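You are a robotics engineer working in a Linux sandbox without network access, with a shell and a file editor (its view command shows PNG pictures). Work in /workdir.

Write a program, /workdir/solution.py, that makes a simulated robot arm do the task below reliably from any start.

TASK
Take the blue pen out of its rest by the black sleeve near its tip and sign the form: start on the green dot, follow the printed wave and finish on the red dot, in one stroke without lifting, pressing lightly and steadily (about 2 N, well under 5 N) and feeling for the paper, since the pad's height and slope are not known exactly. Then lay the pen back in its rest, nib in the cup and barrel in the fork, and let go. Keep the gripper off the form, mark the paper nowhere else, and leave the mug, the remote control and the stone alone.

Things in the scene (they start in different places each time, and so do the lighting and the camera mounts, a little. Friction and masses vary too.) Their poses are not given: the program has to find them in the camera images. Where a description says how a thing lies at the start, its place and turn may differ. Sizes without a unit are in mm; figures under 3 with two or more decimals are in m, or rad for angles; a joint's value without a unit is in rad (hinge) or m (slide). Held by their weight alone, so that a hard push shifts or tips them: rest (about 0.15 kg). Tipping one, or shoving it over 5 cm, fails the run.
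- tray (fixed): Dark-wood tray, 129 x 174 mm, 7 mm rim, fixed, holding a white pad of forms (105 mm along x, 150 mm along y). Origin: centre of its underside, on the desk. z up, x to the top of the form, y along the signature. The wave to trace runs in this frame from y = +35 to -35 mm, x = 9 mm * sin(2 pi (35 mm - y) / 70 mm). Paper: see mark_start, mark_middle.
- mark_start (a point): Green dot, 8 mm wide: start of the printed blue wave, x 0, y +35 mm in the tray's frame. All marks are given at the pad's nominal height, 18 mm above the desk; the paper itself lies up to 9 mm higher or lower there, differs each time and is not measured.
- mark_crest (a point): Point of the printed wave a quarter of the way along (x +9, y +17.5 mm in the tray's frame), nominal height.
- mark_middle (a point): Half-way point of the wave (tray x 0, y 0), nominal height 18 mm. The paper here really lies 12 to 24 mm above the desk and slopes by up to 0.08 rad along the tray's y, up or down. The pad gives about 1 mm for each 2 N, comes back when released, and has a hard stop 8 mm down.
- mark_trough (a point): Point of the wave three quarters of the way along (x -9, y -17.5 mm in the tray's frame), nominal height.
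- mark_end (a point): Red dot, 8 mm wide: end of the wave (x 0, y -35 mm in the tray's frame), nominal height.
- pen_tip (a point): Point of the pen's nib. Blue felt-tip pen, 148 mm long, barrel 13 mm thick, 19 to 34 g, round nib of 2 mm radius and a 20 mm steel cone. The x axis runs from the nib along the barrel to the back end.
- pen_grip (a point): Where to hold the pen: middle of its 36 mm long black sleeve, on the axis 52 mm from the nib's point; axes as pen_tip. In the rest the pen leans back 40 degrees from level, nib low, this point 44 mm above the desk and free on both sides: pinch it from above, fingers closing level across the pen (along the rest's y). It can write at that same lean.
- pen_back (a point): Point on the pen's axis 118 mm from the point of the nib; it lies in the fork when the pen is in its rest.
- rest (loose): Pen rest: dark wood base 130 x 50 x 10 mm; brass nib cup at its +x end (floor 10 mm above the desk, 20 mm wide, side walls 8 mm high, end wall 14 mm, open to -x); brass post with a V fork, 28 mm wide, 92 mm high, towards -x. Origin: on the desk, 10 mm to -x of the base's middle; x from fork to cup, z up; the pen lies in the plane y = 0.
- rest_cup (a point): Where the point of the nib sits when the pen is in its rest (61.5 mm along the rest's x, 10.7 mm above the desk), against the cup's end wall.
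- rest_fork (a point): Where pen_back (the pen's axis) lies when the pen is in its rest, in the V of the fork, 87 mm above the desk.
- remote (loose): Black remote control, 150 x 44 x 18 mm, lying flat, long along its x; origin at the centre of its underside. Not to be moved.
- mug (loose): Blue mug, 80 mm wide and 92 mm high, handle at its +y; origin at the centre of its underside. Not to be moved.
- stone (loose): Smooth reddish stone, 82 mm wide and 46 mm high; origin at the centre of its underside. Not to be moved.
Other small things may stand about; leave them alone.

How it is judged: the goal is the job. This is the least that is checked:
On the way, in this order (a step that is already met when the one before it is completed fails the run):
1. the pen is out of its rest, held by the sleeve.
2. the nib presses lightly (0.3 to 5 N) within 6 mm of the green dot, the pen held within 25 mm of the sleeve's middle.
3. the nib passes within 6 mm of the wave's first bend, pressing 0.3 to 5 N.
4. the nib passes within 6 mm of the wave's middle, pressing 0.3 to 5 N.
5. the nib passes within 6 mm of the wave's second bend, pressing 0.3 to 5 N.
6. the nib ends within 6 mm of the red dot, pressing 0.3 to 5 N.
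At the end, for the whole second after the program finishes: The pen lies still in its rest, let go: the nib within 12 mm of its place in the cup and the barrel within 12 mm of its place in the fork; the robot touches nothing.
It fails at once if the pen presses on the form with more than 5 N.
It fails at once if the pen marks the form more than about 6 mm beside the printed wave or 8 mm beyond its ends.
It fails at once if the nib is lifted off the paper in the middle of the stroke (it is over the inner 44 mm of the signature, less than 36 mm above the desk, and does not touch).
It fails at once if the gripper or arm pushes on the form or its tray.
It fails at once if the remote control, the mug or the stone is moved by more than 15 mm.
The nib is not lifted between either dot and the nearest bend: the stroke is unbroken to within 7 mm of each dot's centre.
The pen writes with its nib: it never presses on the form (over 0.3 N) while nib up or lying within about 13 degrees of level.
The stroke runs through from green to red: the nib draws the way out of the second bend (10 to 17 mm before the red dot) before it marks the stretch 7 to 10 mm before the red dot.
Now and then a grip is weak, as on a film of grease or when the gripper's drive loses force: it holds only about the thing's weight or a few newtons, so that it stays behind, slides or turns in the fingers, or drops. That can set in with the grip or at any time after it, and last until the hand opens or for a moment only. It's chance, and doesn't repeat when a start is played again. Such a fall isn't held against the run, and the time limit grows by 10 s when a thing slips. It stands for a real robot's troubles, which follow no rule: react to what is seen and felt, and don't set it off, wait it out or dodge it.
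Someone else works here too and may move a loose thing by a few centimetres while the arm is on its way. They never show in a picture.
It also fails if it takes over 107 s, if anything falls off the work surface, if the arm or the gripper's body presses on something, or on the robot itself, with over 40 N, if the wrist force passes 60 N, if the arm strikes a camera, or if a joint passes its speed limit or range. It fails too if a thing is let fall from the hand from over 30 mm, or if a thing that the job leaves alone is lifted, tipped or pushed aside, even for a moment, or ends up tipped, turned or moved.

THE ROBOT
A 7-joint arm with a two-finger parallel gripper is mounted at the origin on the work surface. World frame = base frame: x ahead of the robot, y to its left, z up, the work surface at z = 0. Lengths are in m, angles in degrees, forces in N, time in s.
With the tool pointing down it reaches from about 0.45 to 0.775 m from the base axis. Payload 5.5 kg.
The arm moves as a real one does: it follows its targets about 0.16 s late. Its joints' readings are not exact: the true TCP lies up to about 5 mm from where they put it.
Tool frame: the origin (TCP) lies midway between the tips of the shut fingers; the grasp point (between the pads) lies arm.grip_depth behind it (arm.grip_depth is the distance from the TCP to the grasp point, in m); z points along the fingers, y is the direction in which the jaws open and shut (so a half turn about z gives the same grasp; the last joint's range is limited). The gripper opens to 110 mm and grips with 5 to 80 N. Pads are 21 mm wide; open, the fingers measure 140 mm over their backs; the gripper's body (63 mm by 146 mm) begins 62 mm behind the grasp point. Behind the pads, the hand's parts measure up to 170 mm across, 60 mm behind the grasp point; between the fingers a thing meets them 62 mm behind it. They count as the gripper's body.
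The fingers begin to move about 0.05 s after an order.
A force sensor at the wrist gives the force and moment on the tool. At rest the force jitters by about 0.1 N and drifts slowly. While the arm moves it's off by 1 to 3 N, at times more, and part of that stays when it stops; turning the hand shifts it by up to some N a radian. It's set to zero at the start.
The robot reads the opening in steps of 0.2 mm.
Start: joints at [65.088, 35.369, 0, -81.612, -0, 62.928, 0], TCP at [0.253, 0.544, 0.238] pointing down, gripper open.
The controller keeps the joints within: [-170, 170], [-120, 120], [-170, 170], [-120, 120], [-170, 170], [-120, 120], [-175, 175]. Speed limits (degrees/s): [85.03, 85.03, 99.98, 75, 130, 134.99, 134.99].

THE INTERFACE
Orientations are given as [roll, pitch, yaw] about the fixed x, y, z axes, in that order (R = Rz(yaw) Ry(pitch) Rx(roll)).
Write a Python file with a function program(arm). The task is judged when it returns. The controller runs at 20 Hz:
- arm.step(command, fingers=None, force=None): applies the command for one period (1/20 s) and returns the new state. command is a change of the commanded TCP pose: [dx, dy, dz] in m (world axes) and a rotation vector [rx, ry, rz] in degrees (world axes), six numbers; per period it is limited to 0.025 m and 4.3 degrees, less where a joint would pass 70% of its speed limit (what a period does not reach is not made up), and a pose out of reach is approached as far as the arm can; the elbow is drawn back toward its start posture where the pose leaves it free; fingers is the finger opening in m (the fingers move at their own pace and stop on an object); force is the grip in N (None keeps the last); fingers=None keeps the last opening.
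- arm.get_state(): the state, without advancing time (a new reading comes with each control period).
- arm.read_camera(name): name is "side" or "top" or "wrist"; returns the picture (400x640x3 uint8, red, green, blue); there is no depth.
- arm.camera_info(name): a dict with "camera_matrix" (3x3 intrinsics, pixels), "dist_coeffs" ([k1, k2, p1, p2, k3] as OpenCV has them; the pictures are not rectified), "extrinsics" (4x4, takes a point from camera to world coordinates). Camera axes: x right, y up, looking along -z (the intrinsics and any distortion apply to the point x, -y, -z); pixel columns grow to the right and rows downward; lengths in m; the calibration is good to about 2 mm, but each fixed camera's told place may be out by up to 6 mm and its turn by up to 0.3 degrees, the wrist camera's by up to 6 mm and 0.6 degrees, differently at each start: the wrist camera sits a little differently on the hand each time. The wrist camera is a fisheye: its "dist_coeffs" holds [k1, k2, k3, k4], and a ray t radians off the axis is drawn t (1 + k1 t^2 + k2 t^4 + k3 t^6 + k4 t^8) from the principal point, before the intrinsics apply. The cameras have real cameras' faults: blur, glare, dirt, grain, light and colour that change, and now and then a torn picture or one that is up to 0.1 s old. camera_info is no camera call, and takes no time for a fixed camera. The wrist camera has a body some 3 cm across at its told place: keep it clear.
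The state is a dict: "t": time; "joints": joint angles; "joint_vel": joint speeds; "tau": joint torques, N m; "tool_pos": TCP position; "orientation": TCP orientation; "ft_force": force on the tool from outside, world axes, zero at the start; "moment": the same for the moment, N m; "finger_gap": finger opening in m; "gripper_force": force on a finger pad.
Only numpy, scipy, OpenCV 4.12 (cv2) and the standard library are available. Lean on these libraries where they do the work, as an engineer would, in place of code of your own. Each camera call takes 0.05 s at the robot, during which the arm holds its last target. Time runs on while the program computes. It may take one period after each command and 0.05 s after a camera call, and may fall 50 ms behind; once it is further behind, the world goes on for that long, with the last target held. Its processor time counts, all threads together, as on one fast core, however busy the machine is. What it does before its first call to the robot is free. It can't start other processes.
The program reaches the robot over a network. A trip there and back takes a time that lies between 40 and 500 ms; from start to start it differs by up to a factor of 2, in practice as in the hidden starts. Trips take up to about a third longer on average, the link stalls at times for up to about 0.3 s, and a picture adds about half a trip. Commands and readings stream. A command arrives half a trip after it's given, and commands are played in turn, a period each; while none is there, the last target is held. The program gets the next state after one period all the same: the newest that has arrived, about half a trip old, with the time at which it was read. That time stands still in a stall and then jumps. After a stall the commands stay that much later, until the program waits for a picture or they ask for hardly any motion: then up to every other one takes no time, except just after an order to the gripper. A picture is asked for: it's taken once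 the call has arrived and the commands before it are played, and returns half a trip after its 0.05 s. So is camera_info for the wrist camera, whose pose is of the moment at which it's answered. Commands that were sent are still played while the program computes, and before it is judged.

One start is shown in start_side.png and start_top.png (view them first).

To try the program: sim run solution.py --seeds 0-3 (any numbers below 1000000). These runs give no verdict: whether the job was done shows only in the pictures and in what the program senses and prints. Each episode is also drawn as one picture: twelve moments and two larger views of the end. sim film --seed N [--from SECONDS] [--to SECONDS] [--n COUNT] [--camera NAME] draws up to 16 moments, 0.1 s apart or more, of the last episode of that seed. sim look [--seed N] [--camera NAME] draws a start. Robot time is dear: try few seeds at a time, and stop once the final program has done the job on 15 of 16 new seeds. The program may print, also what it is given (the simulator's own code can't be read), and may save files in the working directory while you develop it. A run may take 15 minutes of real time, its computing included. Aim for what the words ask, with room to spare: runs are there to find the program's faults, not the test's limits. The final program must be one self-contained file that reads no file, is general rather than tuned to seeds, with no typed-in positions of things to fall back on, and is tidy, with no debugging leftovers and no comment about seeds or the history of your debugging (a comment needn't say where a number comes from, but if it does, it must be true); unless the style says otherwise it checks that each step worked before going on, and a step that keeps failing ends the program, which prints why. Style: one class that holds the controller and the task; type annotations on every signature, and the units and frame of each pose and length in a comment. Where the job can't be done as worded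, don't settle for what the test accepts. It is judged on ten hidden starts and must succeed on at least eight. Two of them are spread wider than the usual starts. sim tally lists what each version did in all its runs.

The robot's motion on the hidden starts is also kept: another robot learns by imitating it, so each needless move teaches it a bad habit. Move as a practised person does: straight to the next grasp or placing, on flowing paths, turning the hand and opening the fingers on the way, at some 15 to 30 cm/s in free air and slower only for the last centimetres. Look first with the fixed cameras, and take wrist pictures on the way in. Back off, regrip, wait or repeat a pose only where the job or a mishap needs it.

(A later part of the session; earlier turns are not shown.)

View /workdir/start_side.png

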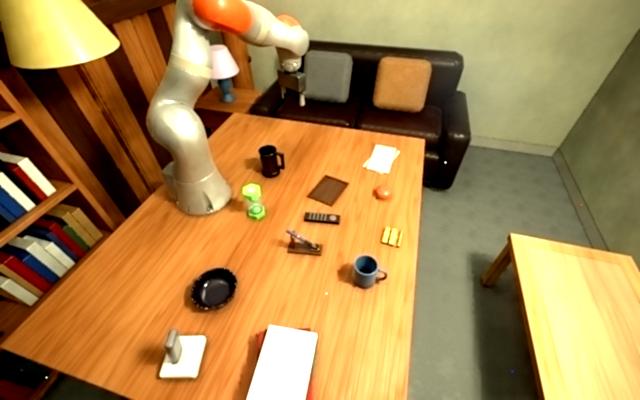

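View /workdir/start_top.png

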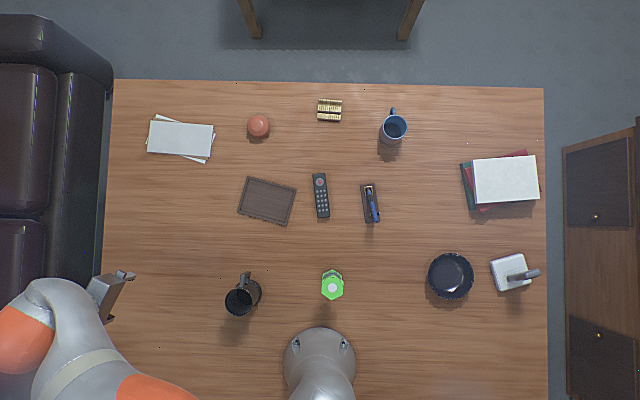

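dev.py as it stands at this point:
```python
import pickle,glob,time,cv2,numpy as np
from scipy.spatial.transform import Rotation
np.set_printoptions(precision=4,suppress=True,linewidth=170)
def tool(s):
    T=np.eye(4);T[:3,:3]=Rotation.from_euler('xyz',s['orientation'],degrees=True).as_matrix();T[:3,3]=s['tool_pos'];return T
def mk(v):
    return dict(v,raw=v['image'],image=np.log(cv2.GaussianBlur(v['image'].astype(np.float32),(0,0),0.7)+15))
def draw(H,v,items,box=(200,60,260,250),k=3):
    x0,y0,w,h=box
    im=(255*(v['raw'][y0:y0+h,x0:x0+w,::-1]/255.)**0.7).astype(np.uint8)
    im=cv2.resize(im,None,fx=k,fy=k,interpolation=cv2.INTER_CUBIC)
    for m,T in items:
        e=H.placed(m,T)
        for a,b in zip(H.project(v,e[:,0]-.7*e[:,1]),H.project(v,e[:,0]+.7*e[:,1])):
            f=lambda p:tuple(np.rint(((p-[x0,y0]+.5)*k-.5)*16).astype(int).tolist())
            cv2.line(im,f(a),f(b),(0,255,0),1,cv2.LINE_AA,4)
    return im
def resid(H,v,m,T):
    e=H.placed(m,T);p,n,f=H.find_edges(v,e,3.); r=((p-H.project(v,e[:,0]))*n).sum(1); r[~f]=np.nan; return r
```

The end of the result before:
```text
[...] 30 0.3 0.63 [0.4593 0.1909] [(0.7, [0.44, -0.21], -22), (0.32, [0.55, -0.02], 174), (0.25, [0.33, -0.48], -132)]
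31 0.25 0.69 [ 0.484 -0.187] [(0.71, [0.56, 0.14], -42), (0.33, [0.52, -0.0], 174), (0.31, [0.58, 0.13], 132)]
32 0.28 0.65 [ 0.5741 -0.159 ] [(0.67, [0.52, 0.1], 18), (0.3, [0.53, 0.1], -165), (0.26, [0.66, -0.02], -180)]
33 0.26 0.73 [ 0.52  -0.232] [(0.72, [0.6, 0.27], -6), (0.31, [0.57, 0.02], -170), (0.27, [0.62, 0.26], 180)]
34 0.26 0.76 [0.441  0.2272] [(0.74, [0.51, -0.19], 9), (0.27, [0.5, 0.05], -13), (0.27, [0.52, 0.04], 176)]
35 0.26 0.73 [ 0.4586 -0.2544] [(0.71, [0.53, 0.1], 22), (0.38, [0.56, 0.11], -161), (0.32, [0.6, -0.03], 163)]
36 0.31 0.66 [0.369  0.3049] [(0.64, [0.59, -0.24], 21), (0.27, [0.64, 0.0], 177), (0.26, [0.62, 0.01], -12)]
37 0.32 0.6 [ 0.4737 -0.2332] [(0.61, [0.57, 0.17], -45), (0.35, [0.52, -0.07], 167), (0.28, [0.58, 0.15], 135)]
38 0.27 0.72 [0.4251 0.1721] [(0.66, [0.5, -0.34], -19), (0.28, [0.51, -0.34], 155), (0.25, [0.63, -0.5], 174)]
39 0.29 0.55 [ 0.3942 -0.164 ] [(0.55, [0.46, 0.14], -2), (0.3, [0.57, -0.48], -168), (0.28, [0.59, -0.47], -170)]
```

```bash
cd /workdir; cat > body.py <<'E'


PERIOD=0.05
STIFFNESS=2000.
class PenSigner:
    def __init__(self, arm):
        self.arm=arm; self.state=arm.get_state(); self.target=self.tool()
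        self.gap=None; self.grip=None
        # pen in tool
        self.usual=frame((0,0,-arm.grip_depth),(0,np.pi,0))@frame(-LEANING[:3,3])@LEANING
    def tool(self):
        return frame(self.state['tool_pos'],Rotation.from_euler('xyz',self.state['orientation'],degrees=True).as_rotvec())
    def step(self,pose,fingers=None,force=None):
        turn=Rotation.from_matrix(pose[:3,:3]@self.target[:3,:3].T).as_rotvec(degrees=True)
        self.state=self.arm.step([*(pose[:3,3]-self.target[:3,3]),*turn],fingers=fingers,force=force); self.target=pose
    def hold(self,n):
        F=[]
        for _ in range(n): self.step(self.target); F.append(self.state['ft_force'])
        return np.mean(F,0)
    def move(self,goal,rise=0.,drop=0.,speed=0.27,fingers=None):
        start=self.target
        pts=np.array([p[:3,3] for p in (start,raised(start,rise),raised(start,rise),raised(goal,drop),raised(goal,drop),goal)])
        polar=np.c_[np.hypot(pts[:,0],pts[:,1]),np.arctan2(pts[:,1],pts[:,0]),pts[:,2],[0,0,0,1,1,1]]
        r,a,z,share=interpolate.BPoly(polar[:,None],[0,1])(np.linspace(0,1,200)).T
        turn=Rotation.from_matrix(goal[:3,:3]@start[:3,:3].T).as_rotvec()
        path=np.c_[r*np.cos(a),r*np.sin(a),z,share]
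        pace=np.max([np.linalg.norm(np.diff(path[:,:3],axis=0),axis=1)/speed,np.abs(np.diff(r))/0.14,np.diff(share)*np.linalg.norm(turn)/1.0],0)
        clock=np.r_[0,np.cumsum(pace+1e-9)]
        ramp=int(np.clip(np.sqrt(clock[-1]*speed)*50,3,12))
        v=np.convolve(np.ones(int(clock[-1]/PERIOD)+1),np.hanning(ramp+2)[1:-1])
        for p in interpolate.interp1d(clock/clock[-1],path,axis=0)(np.minimum(np.cumsum(v)/v.sum(),1)):
            pose=frame(turn=turn*p[3])@start; pose[:3,3]=p[:3]
            self.step(pose,fingers); fingers=None
    def picture(self,name):
        return np.log(cv2.GaussianBlur(self.arm.read_camera(name).astype(np.float32),(0,0),0.7)+15)
    def look(self):
        self.hold(4)
        im=self.picture('wrist'); self.state=self.arm.get_state()
        print('look',self.state['t'],separation(self.tool(),self.target))
        return dict(self.lens,image=im,extrinsics=self.tool()@self.mount)
    def fit_rest(self,v,rest,model):
        P,s=search(v,model,around(rest,x=(.015,.003),y=(.015,.003),rz=(.1,.05)),.002)
        P,q=refine(v,model,P,[.005,.005,.002,.003,.003,.05]); print('rest',P[:3,3],heading(P),s,q); return frame(P[:3,3],(0,0,heading(P)))
    def fit_pen(self,v):
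        P,s=search(v,PEN_MODEL,around(self.tool()@self.held,x=(.004,.002),ry=(.1,.05)),.002)
        P,q=refine(v,PEN_MODEL,P,[.005,.001,.002,0,.05,.02]); d=inv(self.tool()@self.held)@P
        print('pen',d[:3,3]*1000,Rotation.from_matrix(d[:3,:3]).as_rotvec(),s,q)
    def run(self):
        np.set_printoptions(precision=4,suppress=True)
        top=dict(self.arm.camera_info('top'),image=self.picture('top'))
        rest=max((search(top,LOADED_REST_MODEL,around(b@frame(turn=(0,0,f))@frame((-.01,0,0)),x=(.009,.003),y=(.004,.002),rz=(.1,.05)),.003) for b in dark_rectangles(top,(.13,.05),6) for f in(0,np.pi)),key=lambda c:c[1])[0]
        tray=dark_rectangles(top,(.129,.174),1)[0]
        self.lens=self.arm.camera_info('wrist'); v=dict(self.lens,image=self.picture('wrist'))
        fm=finger_model(self.state['finger_gap'])
        P,s=search(v,fm,around(self.tool(),x=(.008,.001),y=(.008,.001),z=(.006,.002)),.001)
        P,q=refine(v,fm,P,[.004]*3+[0,0,.006]); self.mount=inv(P)@v['extrinsics']; print('mount',self.mount[:3,3],s,q)
        G=SEATED@inv(self.usual)
        self.move(raised(rest@G,.09),drop=.06,fingers=.06)
        rest=self.fit_rest(self.look(),rest,LOADED_REST_MODEL)
        self.move(rest@G,drop=.04,speed=.15)
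        rest=self.fit_rest(self.look(),rest,LOADED_REST_MODEL)
        self.held=inv(self.tool())@rest@SEATED; print(inv(self.usual)@self.held); grasp=self.target
        self.step(self.target,0.,40); self.hold(20); print(self.state)
        self.fit_pen(self.look())
        self.held=self.usual
        W=LEANING@inv(self.held)
        self.move(raised(tray@frame(wave(0))@W,.05),rise=.11,drop=.06)
        v=self.look(); self.fit_pen(v)
        res=[]
        for m,z,sp,zz in((TRAY_MODEL,0,[.005,.005,.005,.005,.005,.05],.004),(FORM_MODEL,.018,[.005,.005,.01,.06,.005,.05],.016)):
            P,s=search(v,m,around(raised(tray,z),x=(.015,.003),y=(.015,.003),z=(zz,.004),rz=(.06,.03)),.003)
            P,q=refine(v,m,P,sp); print('tray',P[:3,3],heading(P),P[2,1],s,q,'green z',apply(P,wave(0))[2]); res.append(P)
        P=res[1] if q>.75 else res[0]
        tray=frame((*P[:2,3],0),(0,0,heading(P)))
        at=lambda u,z:raised(tray@frame(wave(u))@W,z)
        nib=lambda:apply(inv(tray)@self.tool()@self.held,NIB)
        z=.038
        self.move(at(0,z),speed=.05); self.hold(10); bias=self.hold(6)[2]
        hist=[]
        while z>-.003:
            f=self.state['ft_force'][2]-bias; hist.append(f)
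            if np.mean(hist[-2:])>.5: break
            z=max(z-.003*PERIOD,min(z,nib()[2]-.0013)); self.step(at(0,z))
        x=np.array([nib()[2]+f/STIFFNESS,0.]); C=np.diag([.0003,.004])**2; print('touch',self.state['t'],x,bias)
        u=0;last=0;tl=0
        for i in range(2000):
            n=nib(); um=(.035-n[1])/.07
            if self.state['t']>tl:
                tl=self.state['t']
                A=np.array([[1,um-last],[0,1]]); x=A@x; C=A@C@A.T+np.diag([.00001,.00002])**2; last=um
                K=C[:,0]/(C[0,0]+.00012**2); x=x+K*(n[2]+(self.state['ft_force'][2]-bias)/STIFFNESS-x[0]); C=C-np.outer(K,C[0])
            if i>20: u=min(1,u+min(.003+u*.03,.008)*PERIOD/np.linalg.norm((wave(u+1e-3)-wave(u))/1e-3))
            z+=np.clip(x[0]+x[1]*(u-um)-2/STIFFNESS-z,-.00015,.00015)
            self.step(at(u,z))
            if um>.995 : break
        self.hold(10); print('end',self.state['t'],x)
        self.move(raised(self.target,.01),speed=.03); self.hold(10); print('bias',self.hold(6))
        self.move(raised(grasp,.04),rise=.09,drop=.06)
        v=self.look(); self.fit_pen(v); self.fit_rest(v,rest,REST_MODEL)
        self.move(raised(grasp,.001),speed=.04); self.hold(8)
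        self.step(self.target,.05); self.hold(12)
        self.move(raised(grasp,.09)); self.fit_rest(self.look(),rest,LOADED_REST_MODEL)

def program(arm):
    PenSigner(arm).run()
E
cat > rec.py <<'E'


import pickle as _pk, time as _tm
class _Rec:
    def __init__(s,arm): s.a=arm; s.grip_depth=arm.grip_depth; s.log=[]; s.views=[]; s.info={}; s.p=arm.get_state()['tool_pos'].copy()
    def get_state(s): return s.a.get_state()
    def step(s,c,fingers=None,force=None):
        r=s.a.step(c,fingers=fingers,force=force); s.p=s.p+np.array(c[:3]); s.log.append(dict(r,cmd=s.p,fingers=fingers)); return r
    def camera_info(s,n): s.info[n]=s.a.camera_info(n); return s.info[n]
    def read_camera(s,n):
        i=s.a.read_camera(n); s.views.append(dict(name=n,image=i,state=s.a.get_state())); return i
_program=program
def program(arm):
    r=_Rec(arm)
    try: _program(r)
    finally:
        fn=f'/workdir/data/r_{_tm.time():.4f}.pkl'; _pk.dump(dict(log=r.log,views=r.views,info=r.info),open(fn,'wb')); print('REC',fn)
E
cat > go.sh <<'E'
#!/bin/bash
cat head.py body.py > solution.py; cat solution.py rec.py $2 > trial.py
sim run trial.py --seeds $1 | tee last.txt | grep -v 'REC\|drawn'
awk '/^seed [0-9]+:/{s=$2+0} /REC/{system("mv "$2" data/s"s".pkl")}' last.txt; cat last.txt >> all.txt
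E
chmod +x go.sh; ./go.sh 1; ./go.sh 14
```

```text
seed 1: ran (35.51 s, 0.41 s of it while the program computed)
  peaks (forces smoothed over 0.04 s; joint_speed as a share of its limit): {'wrist_N': 9.27, 'joint_speed': 0.36}
  printed:
    mount [-0.0784 -0.0007 -0.1378] 0.8144427037467198 1.0
    look 3.3333 (7.104977009866525e-05, 3.875608075014081e-05)
    rest [0.4353 0.2607 0.0001] 0.27080711939196966 0.6979119732365289 0.875
    look 5.0083 (8.872757082672339e-05, 5.481542315863355e-05)
    rest [0.4357 0.2596 0.0017] 0.2812798968589092 0.5552156614129238 0.5892857142857143
    [[ 1.     -0.0081  0.      0.0009]
     [ 0.0081  0.9999 -0.0067  0.0009]
     [ 0.      0.0067  1.      0.0012]
     [ 0.      0.      0.      1.    ]]
    {'t': 6.0917, 'joints': array([ 32.8086,  46.8071,  -3.3617, -99.4698,   4.399 ,  33.848 ,
            11.3312]), 'joint_vel': array([-0.9005, -0.0185,  1.1628, -0.0097, -1.5243, -0.088 ,  1.1527]), 'tau': array([  0.0813, -60.0127,  -1.7397,  15.2997,  -0.3584,  -0.0044,
            -0.0033]), 'tool_pos': array([0.4562, 0.2665, 0.0318]), 'orientation': array([-179.9991,    0.0029, -164.4805]), 'ft_force': array([-0.3877, -0.0753,  0.2487]), 'moment': array([-0.0219,  0.0084, -0.0009]), 'gripper_force': 39.98804569244385, 'finger_gap': 0.0123}
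    look 6.625 (6.467272912284866e-06, 6.554500249042586e-05)
    pen [-0.3807 -0.4967 -1.1108] [0.0001 0.0957 0.0024] 0.37887222398717474 0.36363636363636365
    look 9.3417 (0.0001138925006575768, 0.00011476663980972819)
    pen [0.9488 0.3078 0.4886] [ 0.0015 -0.0811 -0.03  ] 0.26543224657491976 0.4090909090909091
    tray [ 0.5327 -0.1025 -0.0051] 0.2775749185021537 -0.0007867995111396354 0.3110380684786075 0.40384615384615385 green z -0.005084859253495349
    tray [ 0.5283 -0.1046  0.031 ] 0.26283370536102474 0.00953797628909813 0.8286650141410729 0.9791666666666666 green z 0.0312922166059066
    touch 12.7333 [0.0338 0.    ] -0.14260234156045973
    end 25.7833 [ 0.03   -0.0005]
    bias [-0.3442 -0.1151 -0.122 ]
    look 30.1167 (0.00010755076922090808, 9.671718068555811e-05)
    pen [ 0.9655 -0.662   0.023 ] [-0.0019 -0.0737  0.0377] 0.44747316707962137 0.5
    rest [0.4374 0.2603 0.0112] 0.2712236696529861 0.5942543243567293 0.7058823529411765
    look 34.075 (3.774786375261412e-05, 8.815033292301441e-05)
    rest [0.4352 0.261  0.0024] 0.2638447157813074 0.666994363622573 0.8392857142857143
1 run
seed 14: ran (45.5 s, 0.36 s of it while the program computed)
  peaks (forces smoothed over 0.04 s; joint_speed as a share of its limit): {'wrist_N': 4.45, 'joint_speed': 0.3}
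  printed:
    mount [-0.0786  0.005  -0.1377] 0.7605336140680926 1.0
    look 4.0333 (0.00010071581783585286, 0.00024337108456636794)
    rest [0.6125 0.112  0.0024] 0.2677966411102383 0.6951208422533002 0.9107142857142857
    look 5.675 (6.561611356482196e-05, 0.00017478086680154656)
    rest [0.6125 0.1118 0.0044] 0.2613878503720688 0.5512140304351746 0.6607142857142857
    [[ 1.      0.005  -0.      0.0013]
     [-0.005   1.      0.0043  0.0004]
     [ 0.0001 -0.0043  1.      0.0015]
     [ 0.      0.      0.      1.    ]]
    {'t': 6.7083, 'joints': array([ 12.2901,  56.8355,  -2.915 , -76.1403,   3.3258,  47.1052,
            -6.9202]), 'joint_vel': array([-0.6549, -0.0268,  1.1243,  0.0497, -1.2638, -0.0813,  0.7824]), 'tau': array([  0.0385, -71.6386,  -1.8576,  20.2359,  -0.5062,  -0.0104,
            -0.0124]), 'tool_pos': array([0.6334, 0.1178, 0.034 ]), 'orientation': array([-179.9959,    0.0008, -164.6503]), 'ft_force': array([ 0.083 , -0.0615, -0.22  ]), 'moment': array([-0.005 ,  0.0051,  0.0001]), 'gripper_force': 39.96294549164304, 'finger_gap': 0.0123}
    look 7.175 (4.795071803546709e-05, 0.00014014642701150874)
    pen [ 1.441  -0.5751  4.6983] [-0.0001 -0.0665  0.0027] 0.42023890219915166 0.5909090909090909
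    look 9.8333 (9.005678929732468e-05, 0.00018060027060660472)
    pen [-0.3914  0.8606 -5.4342] [ 0.0001 -0.1009 -0.0029] 0.4176173583528094 0.5454545454545454
    tray [ 0.5312 -0.195   0.0003] 0.21424148427447415 -0.0022200977227378065 0.5900327881517966 0.8269230769230769 green z 0.00026074145466708506
    tray [ 0.5291 -0.196   0.0054] 0.2084496953603227 -0.06435618529465077 0.5378969690913359 0.7291666666666666 green z 0.0031556850310799846
    touch 22.925 [0.0055 0.    ] -0.35718227722804374
    end 36.1333 [0.0061 0.0003]
    bias [ 0.1898  0.2213 -0.4292]
    look 40.2417 (8.425209353825958e-05, 0.0001771996611180104)
    pen [ 1.5571  0.3209 -1.2273] [-0.0003  0.0386 -0.0121] 0.45840441132719634 0.45454545454545453
    rest [0.6126 0.1149 0.0103] 0.21295793073262992 0.5370583571215439 0.7647058823529411
    look 44.0833 (8.773230350873452e-05, 0.00014014031146502881)
    rest [0.612  0.1125 0.0034] 0.26205781667242706 0.6984411602922 0.8571428571428571
1 run
```

```bash
cd /workdir; cat > plot.py <<'E'
from dev import *
import sys
def panel(t,ys,lo,hi,name,w=1800,h=220):
    im=np.full((h,w,3),255,np.uint8); X=lambda a:((a-t[0])/(t[-1]-t[0])*(w-1)); Y=lambda a:np.clip((hi-a)/(hi-lo)*(h-1),-5,h+5)
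    for a in np.arange(np.ceil(t[0]),t[-1],2): cv2.line(im,(int(X(a)),0),(int(X(a)),h),(225,)*3);cv2.putText(im,'%d'%a,(int(X(a)),h-3),0,.4,(0,0,0))
    for a in np.linspace(lo,hi,9): cv2.line(im,(0,int(Y(a))),(w,int(Y(a))),(225,)*3);cv2.putText(im,'%.3g'%a,(0,int(Y(a))),0,.4,(0,0,0))
    for y,c in zip(ys,[(0,0,255),(0,160,0),(255,0,0)]): cv2.polylines(im,[np.c_[X(t),Y(y)].astype(np.int32)],False,c,1,cv2.LINE_AA)
    cv2.putText(im,name,(60,15),0,.5,(0,0,0)); return im
out=[]
for s in sys.argv[1:]:
    D=pickle.load(open(f'data/s{s}.pkl','rb'));L=D['log'];g=lambda k:np.array([l[k] for l in L]);t=g('t')
    out+=[panel(t,g('ft_force').T,-3,5,f'F {s}')]
    if len(sys.argv)<4: out+=[panel(t,g('moment').T,-.2,.2,'M'),panel(t,[g('tool_pos')[:,2]*1000,g('gripper_force'),g('finger_gap')*1000],0,80,'z grip gap')]
cv2.imwrite('z.png',np.vstack(out))
rows=[]
for s in sys.argv[1:]:
    V=[v for v in pickle.load(open(f'data/s{s}.pkl','rb'))['views'] if v['name']=='wrist'][1:]
    I=[cv2.resize((255*(v['image'][110:320,255:385,::-1]/255.)**.7).astype(np.uint8),None,fx=2.5,fy=2.5,interpolation=cv2.INTER_CUBIC) for v in V]
    I+=[I[0]*0]*(-len(I)%6); rows+=[np.hstack(I[i:i+6]) for i in range(0,len(I),6)]
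cv2.imwrite('z1.png',np.vstack(rows))
E
python3 plot.py 1 14
```

View /workdir/z.png

View /workdir/z1.png

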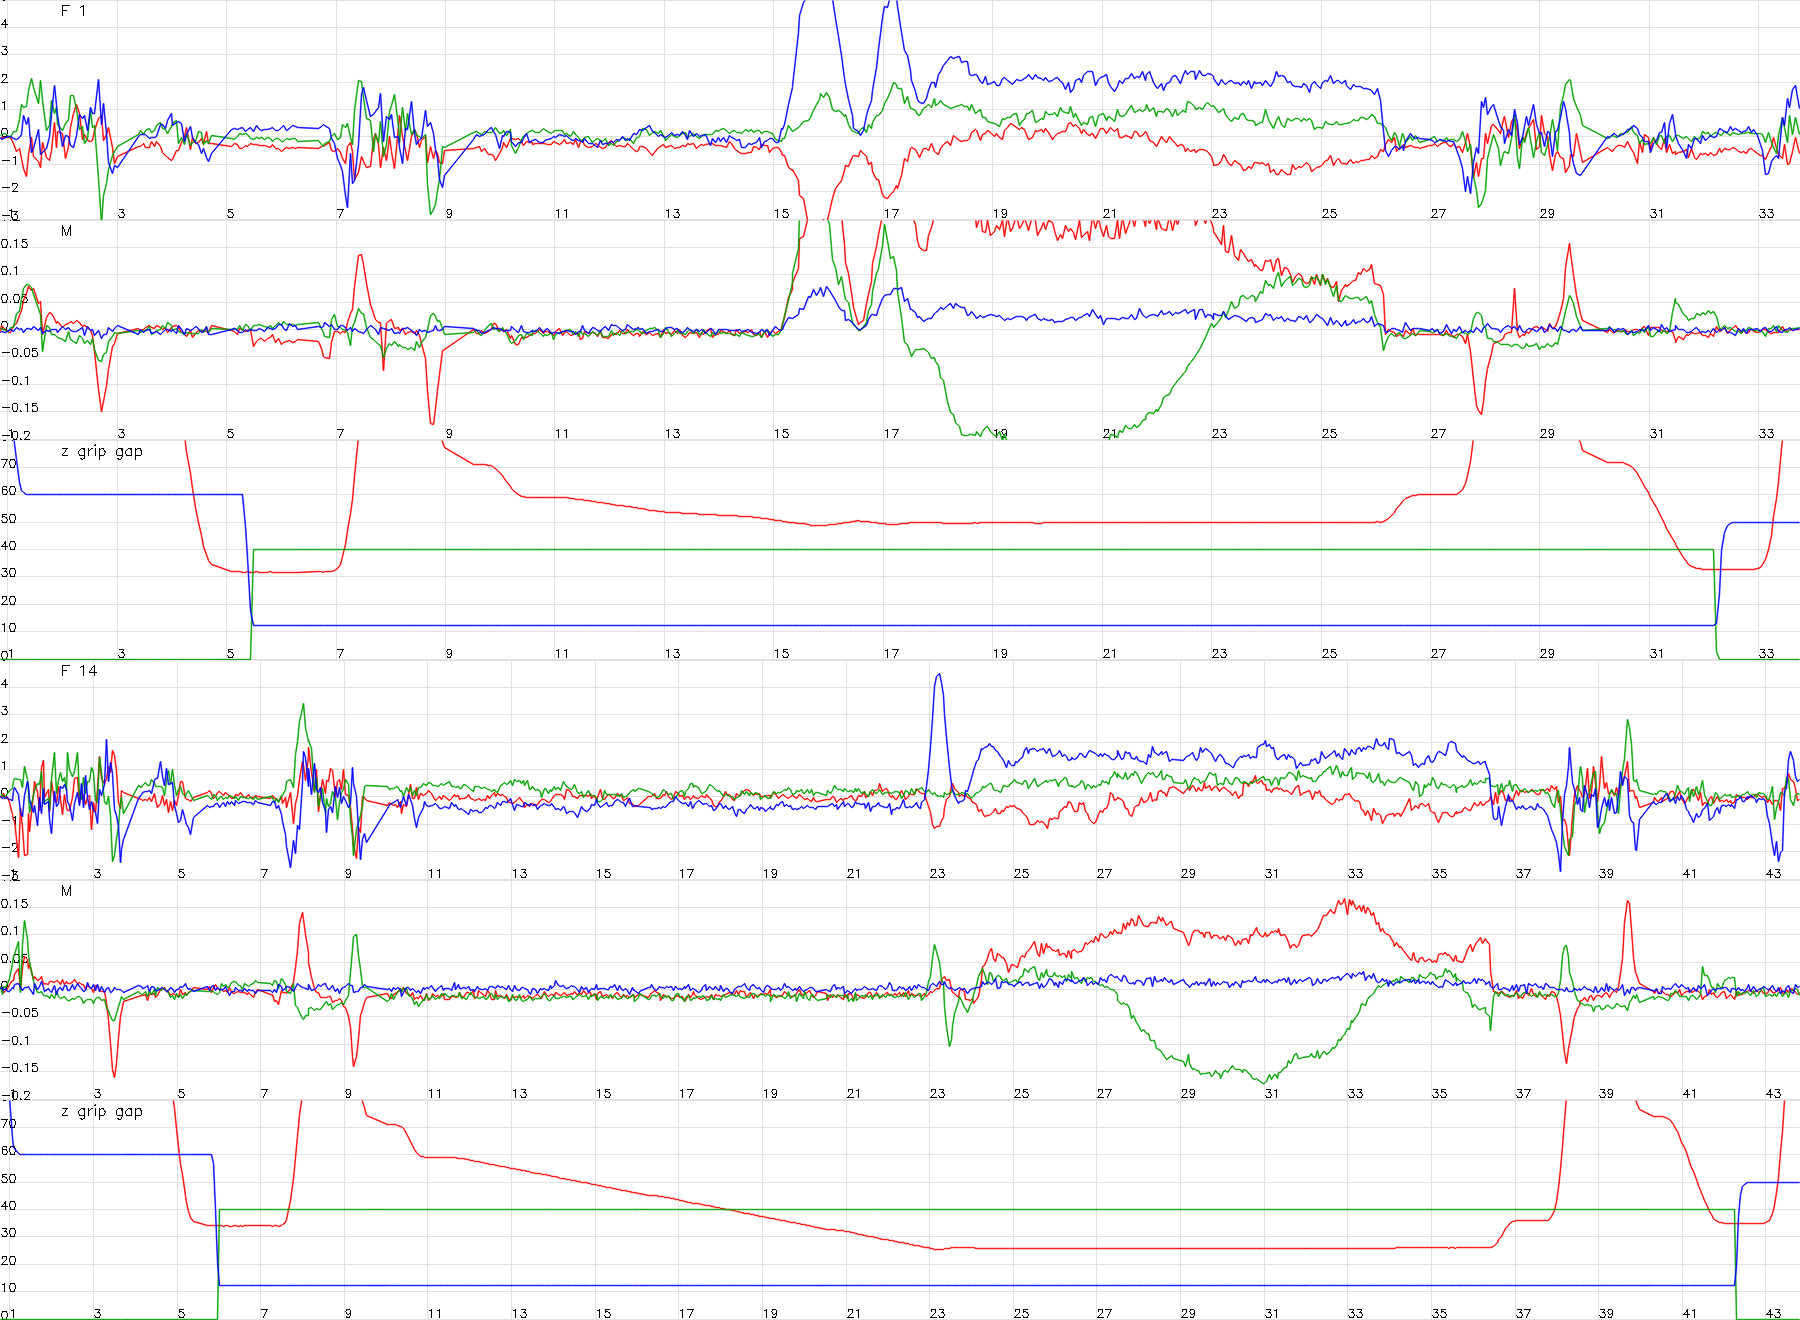

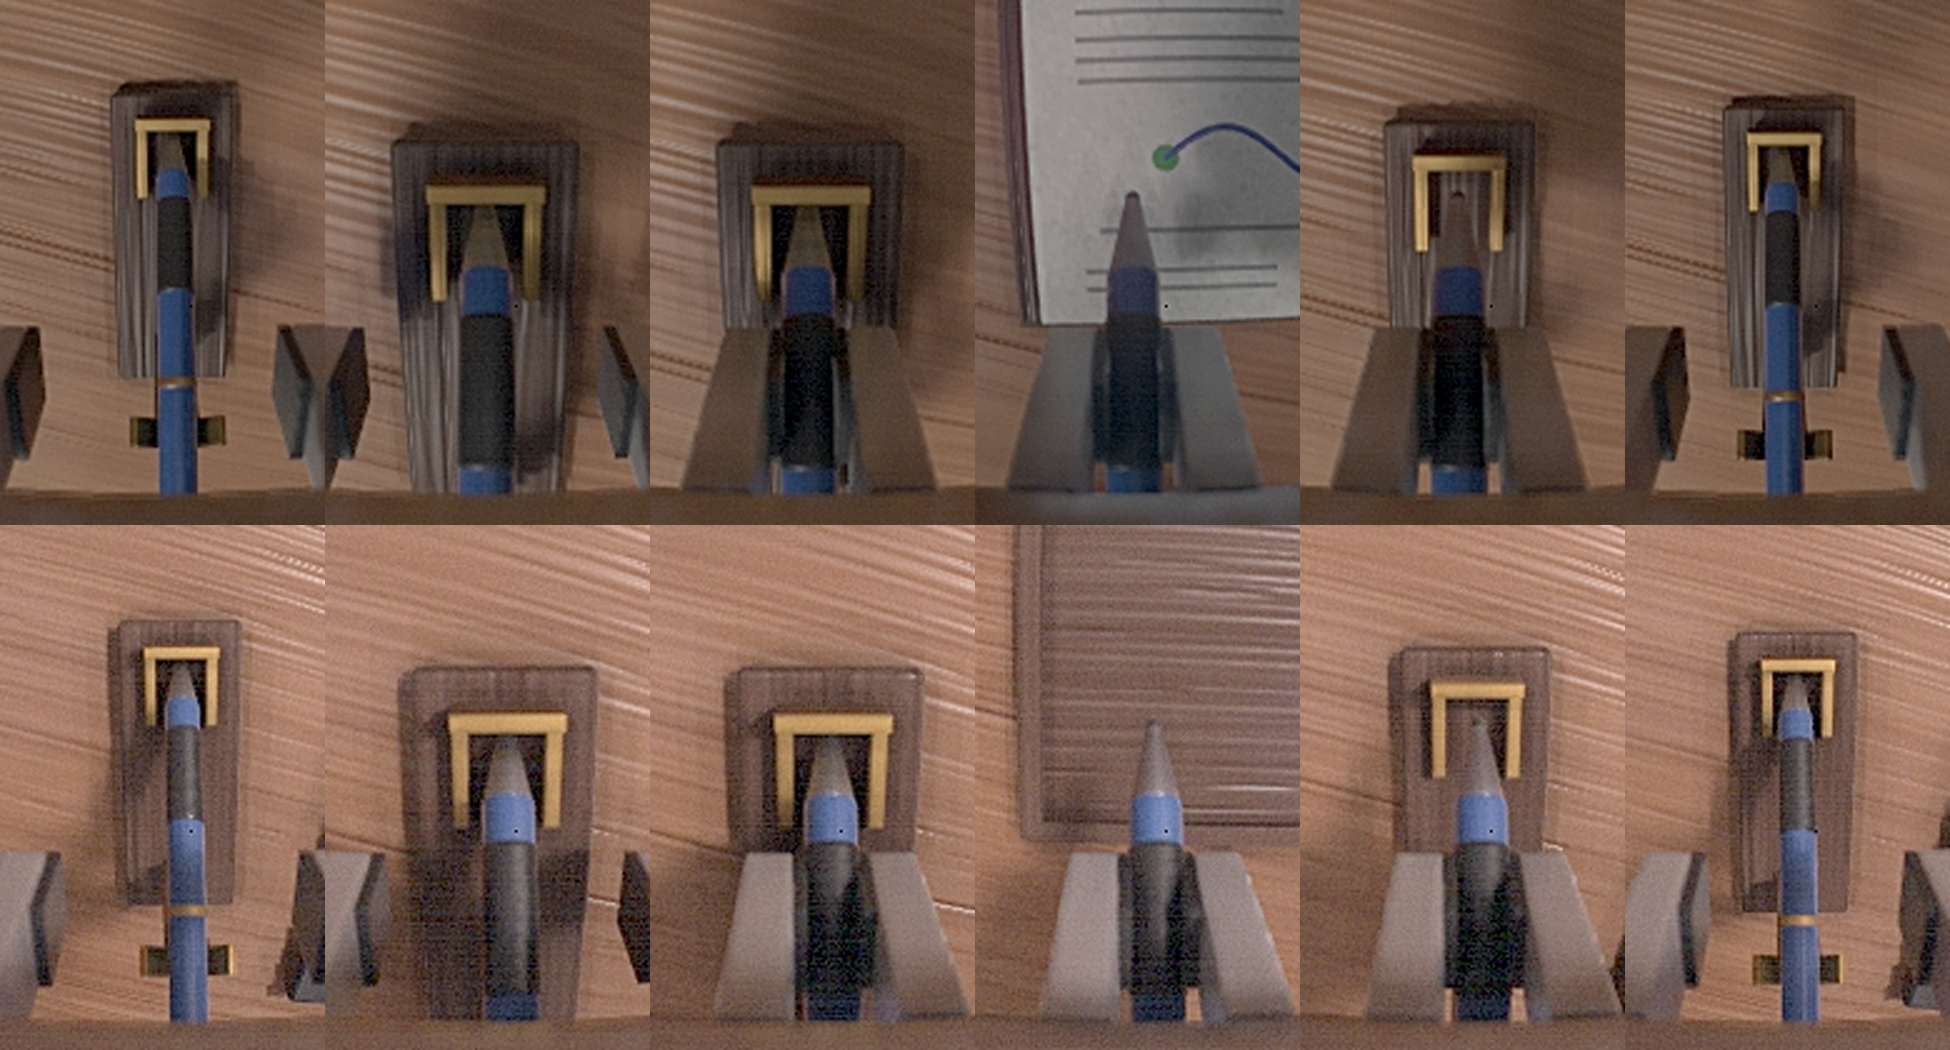

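```bash
cd /workdir; python3 - <<'E'
from dev import *
for s,rs in((1,[(14.9,18.6),(25.8,26.5)]),(14,[(22.6,24.6),(36.1,36.7)])):
    L=pickle.load(open(f'data/s{s}.pkl','rb'))['log']
    for a,b in rs:
        print(s)
        for l in L:
            if a<l['t']<b: print('%.2f %.2f %.2f'%(l['t'],l['cmd'][2]*1000,l['tool_pos'][2]*1000),l['ft_force'].round(2),l['moment'].round(3))
L=pickle.load(open(f'data/s14.pkl','rb'))['log']
print([round(float(l['tool_pos'][2]*1000),2) for l in L[::10] if 24<l['t']<36.2])
F=np.array([[*l['ft_force'],*l['moment']] for l in L if 12<l['t']<22.5]);F-=F.mean(0);print(F.std(0))
for k in(1,2,4,8,16):print(k,(F[k:]*F[:-k]).mean(0)/F.var(0))
E
sim film --seed 14 --from 23 --to 36 --n 4 --camera wrist
```

```text
1
14.93 49.99 51.06 [-0.56  0.17 -0.06] [-0.007 -0.004 -0.011]
14.97 49.84 50.92 [-0.42  0.11 -0.06] [-0.001 -0.012 -0.001]
15.03 49.69 50.73 [-0.39 -0.1  -0.21] [-0.007 -0.01   0.005]
15.08 49.54 50.57 [-0.39 -0.13 -0.2 ] [-0.004 -0.008  0.001]
15.13 49.39 50.44 [-0.58 -0.16  0.32] [ 0.003  0.    -0.002]
15.16 49.24 50.36 [-0.66 -0.06  0.27] [0.011 0.008 0.   ]
15.20 49.09 50.25 [-0.68 -0.04  0.44] [0.022 0.025 0.01 ]
15.28 48.94 50.00 [-1.13  0.41  1.2 ] [0.058 0.053 0.021]
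15.33 48.79 49.86 [-1.24  0.21  1.8 ] [0.074 0.086 0.02 ]
15.34 48.64 49.81 [-1.19  0.21  1.84] [0.086 0.103 0.019]
15.44 48.49 49.57 [-1.61  0.35  3.8 ] [0.111 0.147 0.027]
15.47 48.49 49.45 [-2.14  0.37  4.45] [0.165 0.232 0.039]
15.53 48.64 49.33 [-2.23  0.57  4.9 ] [0.17  0.207 0.036]
15.53 48.79 49.33 [-2.23  0.57  4.9 ] [0.17  0.207 0.036]
15.63 48.76 49.01 [-3.34  0.58  6.93] [0.24 0.35 0.06]
15.68 48.91 48.90 [-3.11  0.71  7.59] [0.233 0.286 0.058]
15.72 49.06 48.81 [-3.82  0.97  8.53] [0.308 0.399 0.074]
15.78 49.21 48.74 [-3.23  1.17  7.89] [0.323 0.266 0.063]
15.83 49.36 48.75 [-3.33  1.36  7.84] [0.366 0.294 0.071]
15.86 49.51 48.79 [-3.72  1.6   7.84] [0.411 0.334 0.077]
15.91 49.66 48.84 [-3.01  1.45  7.18] [0.348 0.236 0.061]
15.96 49.81 48.90 [-3.19  1.63  6.95] [0.421 0.271 0.079]
16.02 49.96 49.05 [-2.71  1.44  6.07] [0.374 0.191 0.072]
16.07 50.11 49.15 [-2.27  0.99  5.08] [0.314 0.128 0.063]
16.12 50.26 49.29 [-1.89  0.92  4.33] [0.281 0.114 0.054]
16.18 50.41 49.41 [-1.75  0.98  3.66] [0.238 0.083 0.042]
16.23 50.56 49.60 [-1.58  0.89  2.98] [0.212 0.097 0.035]
16.28 50.44 49.70 [-1.22  0.76  2.14] [0.156 0.063 0.035]
16.32 50.29 49.81 [-1.03  0.81  1.92] [0.122 0.054 0.017]
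16.36 50.14 49.96 [-1.07  0.45  1.36] [0.103 0.05  0.018]
16.43 49.99 50.13 [-0.73  0.2   0.78] [0.054 0.013 0.012]
16.46 49.84 50.20 [-0.68  0.18  0.3 ] [0.039 0.011 0.008]
16.54 49.69 50.41 [-0.72  0.14  0.2 ] [ 0.01  -0.002  0.001]
16.57 49.54 50.38 [-0.5   0.26  0.04] [ 0.013 -0.002 -0.001]
16.63 49.39 50.35 [-0.61  0.35  0.25] [0.016 0.005 0.004]
16.69 49.24 50.23 [-0.72  0.17  0.8 ] [0.048 0.013 0.008]
16.73 49.17 50.15 [-1.02  0.47  1.04] [0.065 0.035 0.019]
16.77 49.12 50.04 [-0.92  0.32  1.35] [0.087 0.047 0.027]
16.81 49.09 49.93 [-1.27  0.51  1.7 ] [0.12  0.069 0.027]
16.88 49.07 49.76 [-1.56  0.8   2.52] [0.152 0.102 0.026]
16.92 49.10 49.63 [-1.56  0.78  3.2 ] [0.174 0.112 0.038]
16.98 49.16 49.48 [-2.1   0.95  4.36] [0.269 0.153 0.056]
17.02 49.30 49.39 [-2.21  1.2   4.78] [0.325 0.192 0.062]
17.07 49.44 49.30 [-2.24  1.41  4.72] [0.343 0.163 0.064]
17.13 49.55 49.24 [-2.09  1.67  5.26] [0.374 0.13  0.065]
17.18 49.69 49.24 [-1.99  1.97  5.25] [0.413 0.133 0.075]
17.23 49.82 49.19 [-1.78  1.91  5.11] [0.422 0.107 0.076]
17.26 49.91 49.22 [-1.87  1.76  4.78] [0.414 0.069 0.074]
17.33 49.97 49.33 [-1.4   1.77  3.8 ] [0.434 0.021 0.076]
17.39 49.97 49.46 [-0.8   1.22  3.16] [ 0.344 -0.023  0.052]
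17.43 49.94 49.51 [-0.91  1.48  2.98] [ 0.338 -0.028  0.057]
17.49 49.91 49.68 [-0.44  1.02  2.42] [ 0.235 -0.045  0.036]
17.52 49.86 49.71 [-0.38  1.02  2.05] [ 0.236 -0.048  0.037]
17.58 49.80 49.86 [-0.45  0.97  1.64] [ 0.191 -0.036  0.031]
17.63 49.73 49.90 [-0.62  0.83  1.36] [ 0.162 -0.036  0.023]
17.66 49.66 49.93 [-0.77  0.8   1.25] [ 0.15  -0.036  0.024]
17.73 49.59 49.98 [-0.43  1.03  1.22] [ 0.145 -0.035  0.015]
17.78 49.54 49.94 [-0.44  1.1   1.41] [ 0.145 -0.039  0.018]
17.83 49.51 49.93 [-0.51  1.19  1.7 ] [ 0.171 -0.042  0.021]
17.88 49.49 49.92 [-0.24  1.08  1.97] [ 0.186 -0.053  0.02 ]
17.93 49.51 49.82 [-0.53  1.41  1.99] [ 0.212 -0.05   0.029]
17.96 49.50 49.81 [-0.57  1.16  1.79] [ 0.216 -0.059  0.031]
18.00 49.48 49.78 [-0.63  1.21  2.28] [ 0.238 -0.065  0.035]
18.05 49.50 49.70 [-0.44  1.34  2.4 ] [ 0.259 -0.088  0.041]
18.09 49.51 49.67 [-0.27  1.17  2.6 ] [ 0.285 -0.094  0.036]
18.18 49.53 49.63 [-0.16  1.11  2.78] [ 0.295 -0.131  0.043]
18.23 49.55 49.59 [-0.33  1.02  2.95] [ 0.3   -0.152  0.048]
18.27 49.59 49.58 [0.04 1.09 2.86] [ 0.255 -0.156  0.038]
18.32 49.61 49.55 [-0.04  1.09  2.89] [ 0.288 -0.17   0.047]
18.38 49.63 49.58 [-0.14  1.14  2.95] [ 0.249 -0.178  0.042]
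18.43 49.65 49.61 [-0.15  1.17  2.7 ] [ 0.292 -0.192  0.04 ]
18.48 49.67 49.60 [-0.15  1.12  2.76] [ 0.28  -0.194  0.041]
18.53 49.68 49.63 [-0.15  1.11  2.76] [ 0.239 -0.193  0.026]
18.57 49.70 49.63 [-0.07  0.98  2.27] [ 0.232 -0.192  0.028]
1
25.82 50.09 50.01 [-0.84  0.64  1.78] [0.105 0.061 0.012]
25.88 50.56 50.01 [-0.84  0.72  1.74] [0.11  0.048 0.015]
25.93 51.51 50.01 [-0.69  0.81  1.7 ] [0.119 0.053 0.023]
25.98 52.82 50.03 [-0.77  0.74  1.57] [0.083 0.028 0.006]
26.03 54.25 50.05 [-0.7   0.51  1.75] [0.082 0.012 0.01 ]
26.08 55.68 50.03 [-0.48  0.48  1.31] [0.081 0.004 0.009]
26.13 57.11 50.22 [-0.52  0.42  0.19] [ 0.065 -0.038  0.008]
26.18 58.42 50.54 [-0.28  0.34 -0.49] [-0.009 -0.026 -0.006]
26.23 59.37 51.29 [-0.09  0.05 -0.7 ] [-0.001 -0.013 -0.003]
26.28 59.85 52.33 [-0.19 -0.14 -0.49] [-0.004 -0.008  0.003]
26.33 59.97 53.55 [-0.01  0.16 -0.36] [-0.005 -0.013  0.001]
26.38 59.97 54.83 [-0.52  0.03 -0.35] [-0.013 -0.009  0.   ]
26.43 59.97 56.16 [-0.39 -0.35 -0.46] [-0.009 -0.005 -0.001]
26.48 59.97 57.35 [-0.37  0.14 -0.32] [-0.01  -0.015 -0.006]
14
22.63 26.01 26.99 [ 0.08  0.09 -0.33] [-0.011 -0.014  0.008]
22.68 25.86 26.81 [ 0.29  0.25 -0.21] [-0.011 -0.011  0.002]
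22.73 25.71 26.69 [ 0.19  0.27 -0.38] [-0.01  -0.008  0.01 ]
22.77 25.56 26.56 [ 0.16  0.29 -0.41] [-0.014 -0.007  0.006]
22.81 25.41 26.45 [ 0.14  0.35 -0.2 ] [-0.014 -0.02   0.003]
22.88 25.26 26.27 [ 0.11  0.21 -0.09] [-0.007 -0.012  0.004]
22.93 25.11 26.09 [-0.15  0.15  0.4 ] [-0.012 -0.006  0.001]
22.97 25.26 25.96 [-0.34  0.28  0.99] [-0.009  0.014 -0.002]
23.02 25.41 25.85 [-0.57  0.14  1.84] [-0.004  0.023  0.008]
23.07 25.56 25.69 [-1.    0.09  2.86] [-0.005  0.059  0.01 ]
23.12 25.71 25.54 [-1.14  0.16  4.03] [-0.001  0.082  0.01 ]
23.16 25.86 25.49 [-1.07  0.05  4.4 ] [0.001 0.069 0.006]
23.23 26.01 25.39 [-1.09  0.01  4.5 ] [0.002 0.049 0.015]
23.28 26.16 25.44 [-0.85  0.06  4.18] [0.019 0.019 0.01 ]
23.32 26.31 25.47 [-0.77 -0.02  3.69] [0.023 0.011 0.009]
23.37 26.35 25.58 [-0.39  0.15  3.03] [ 0.024 -0.03   0.014]
23.41 26.34 25.72 [-0.11  0.08  2.17] [ 0.017 -0.067  0.006]
23.48 26.30 25.85 [0.03 0.14 1.09] [ 0.018 -0.105  0.001]
23.53 26.22 26.00 [0.43 0.17 0.46] [ 0.    -0.091  0.004]
23.56 26.14 26.05 [0.47 0.29 0.28] [-0.006 -0.068  0.002]
23.60 26.07 26.18 [0.31 0.1  0.03] [-0.008 -0.044 -0.002]
23.68 26.00 26.28 [ 0.15  0.09 -0.23] [-0.015 -0.021  0.001]
23.73 25.94 26.29 [ 0.01  0.08 -0.15] [-0.002 -0.014  0.003]
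23.76 25.89 26.28 [ 0.07  0.15 -0.18] [-0.   -0.02  0.  ]
23.83 25.85 26.21 [-0.    0.14 -0.11] [-0.004 -0.032  0.001]
23.87 25.80 26.21 [0.08 0.09 0.23] [-0.018 -0.034 -0.002]
23.92 25.78 26.13 [-0.01  0.11  0.21] [-0.018 -0.042 -0.007]
23.98 25.75 26.06 [-0.07 -0.01  0.55] [-0.019 -0.027 -0.   ]
24.02 25.73 26.00 [-0.22 -0.02  0.83] [-0.017 -0.021  0.001]
24.06 25.72 25.96 [-0.21  0.02  0.98] [-0.025 -0.009  0.001]
24.12 25.72 25.91 [-0.28  0.15  1.31] [-0.019  0.007  0.003]
24.18 25.73 25.82 [-0.54  0.16  1.38] [-0.013  0.023  0.004]
24.23 25.73 25.82 [-0.46  0.27  1.76] [0.018 0.035 0.006]
24.27 25.75 25.80 [-0.57  0.39  1.74] [0.043 0.038 0.014]
24.32 25.76 25.81 [-0.72  0.34  1.81] [0.044 0.029 0.01 ]
24.38 25.78 25.76 [-0.7   0.43  1.82] [0.056 0.009 0.013]
24.43 25.80 25.78 [-0.67  0.51  1.96] [0.069 0.032 0.013]
24.48 25.83 25.81 [-0.62  0.5   1.84] [0.075 0.029 0.01 ]
24.52 25.86 25.80 [-0.53  0.28  1.85] [0.057 0.014 0.013]
24.58 25.89 25.76 [-0.43  0.23  1.68] [0.051 0.02  0.021]
14
36.13 25.99 26.04 [-0.33  0.52  1.3 ] [ 0.089 -0.037  0.02 ]
36.17 26.11 26.02 [-0.18  0.61  1.18] [ 0.094 -0.036  0.016]
36.23 26.58 26.06 [-0.32  0.54  1.27] [ 0.083 -0.035  0.018]
36.28 27.54 26.03 [-0.23  0.52  1.28] [ 0.093 -0.034  0.012]
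36.30 28.85 26.00 [-0.19  0.69  1.21] [ 0.092 -0.041  0.008]
36.38 30.27 26.10 [-0.15  0.69  0.82] [ 0.082 -0.049  0.015]
36.42 31.70 26.16 [0.03 0.41 0.22] [ 0.035 -0.074  0.006]
36.48 33.13 26.48 [-0.26  0.38 -0.79] [-0.003 -0.014  0.002]
36.52 34.44 27.05 [ 0.16  0.38 -0.83] [-0.006 -0.004  0.007]
36.58 35.39 27.98 [-0.23  0.44 -0.79] [-0.006 -0.009  0.011]
36.62 35.87 28.95 [ 0.04  0.1  -0.34] [-0.008 -0.013 -0.001]
36.67 35.99 30.19 [ 0.24  0.49 -1.06] [-0.004 -0.003  0.001]
[26.0, 25.8, 25.91, 25.74, 25.82, 25.87, 25.83, 25.85, 25.86, 25.83, 25.85, 25.84, 25.88, 25.85, 25.81, 25.89, 25.89, 25.82, 25.8, 25.84, 25.91, 26.01, 26.0, 25.97, 26.03]
[0.1462 0.1533 0.1224 0.0044 0.0041 0.0041]
1 [0.7266 0.7352 0.5789 0.2188 0.0693 0.2599]
2 [0.5656 0.6472 0.4255 0.1103 0.0316 0.1181]
4 [0.3915 0.4795 0.3324 0.1603 0.0373 0.1068]
8 [0.1903 0.2915 0.024  0.1393 0.0177 0.048 ]
16 [-0.181   0.0758 -0.1751 -0.0518 -0.0383 -0.0427]
picture: /workdir/pics/part_0_14.png
```

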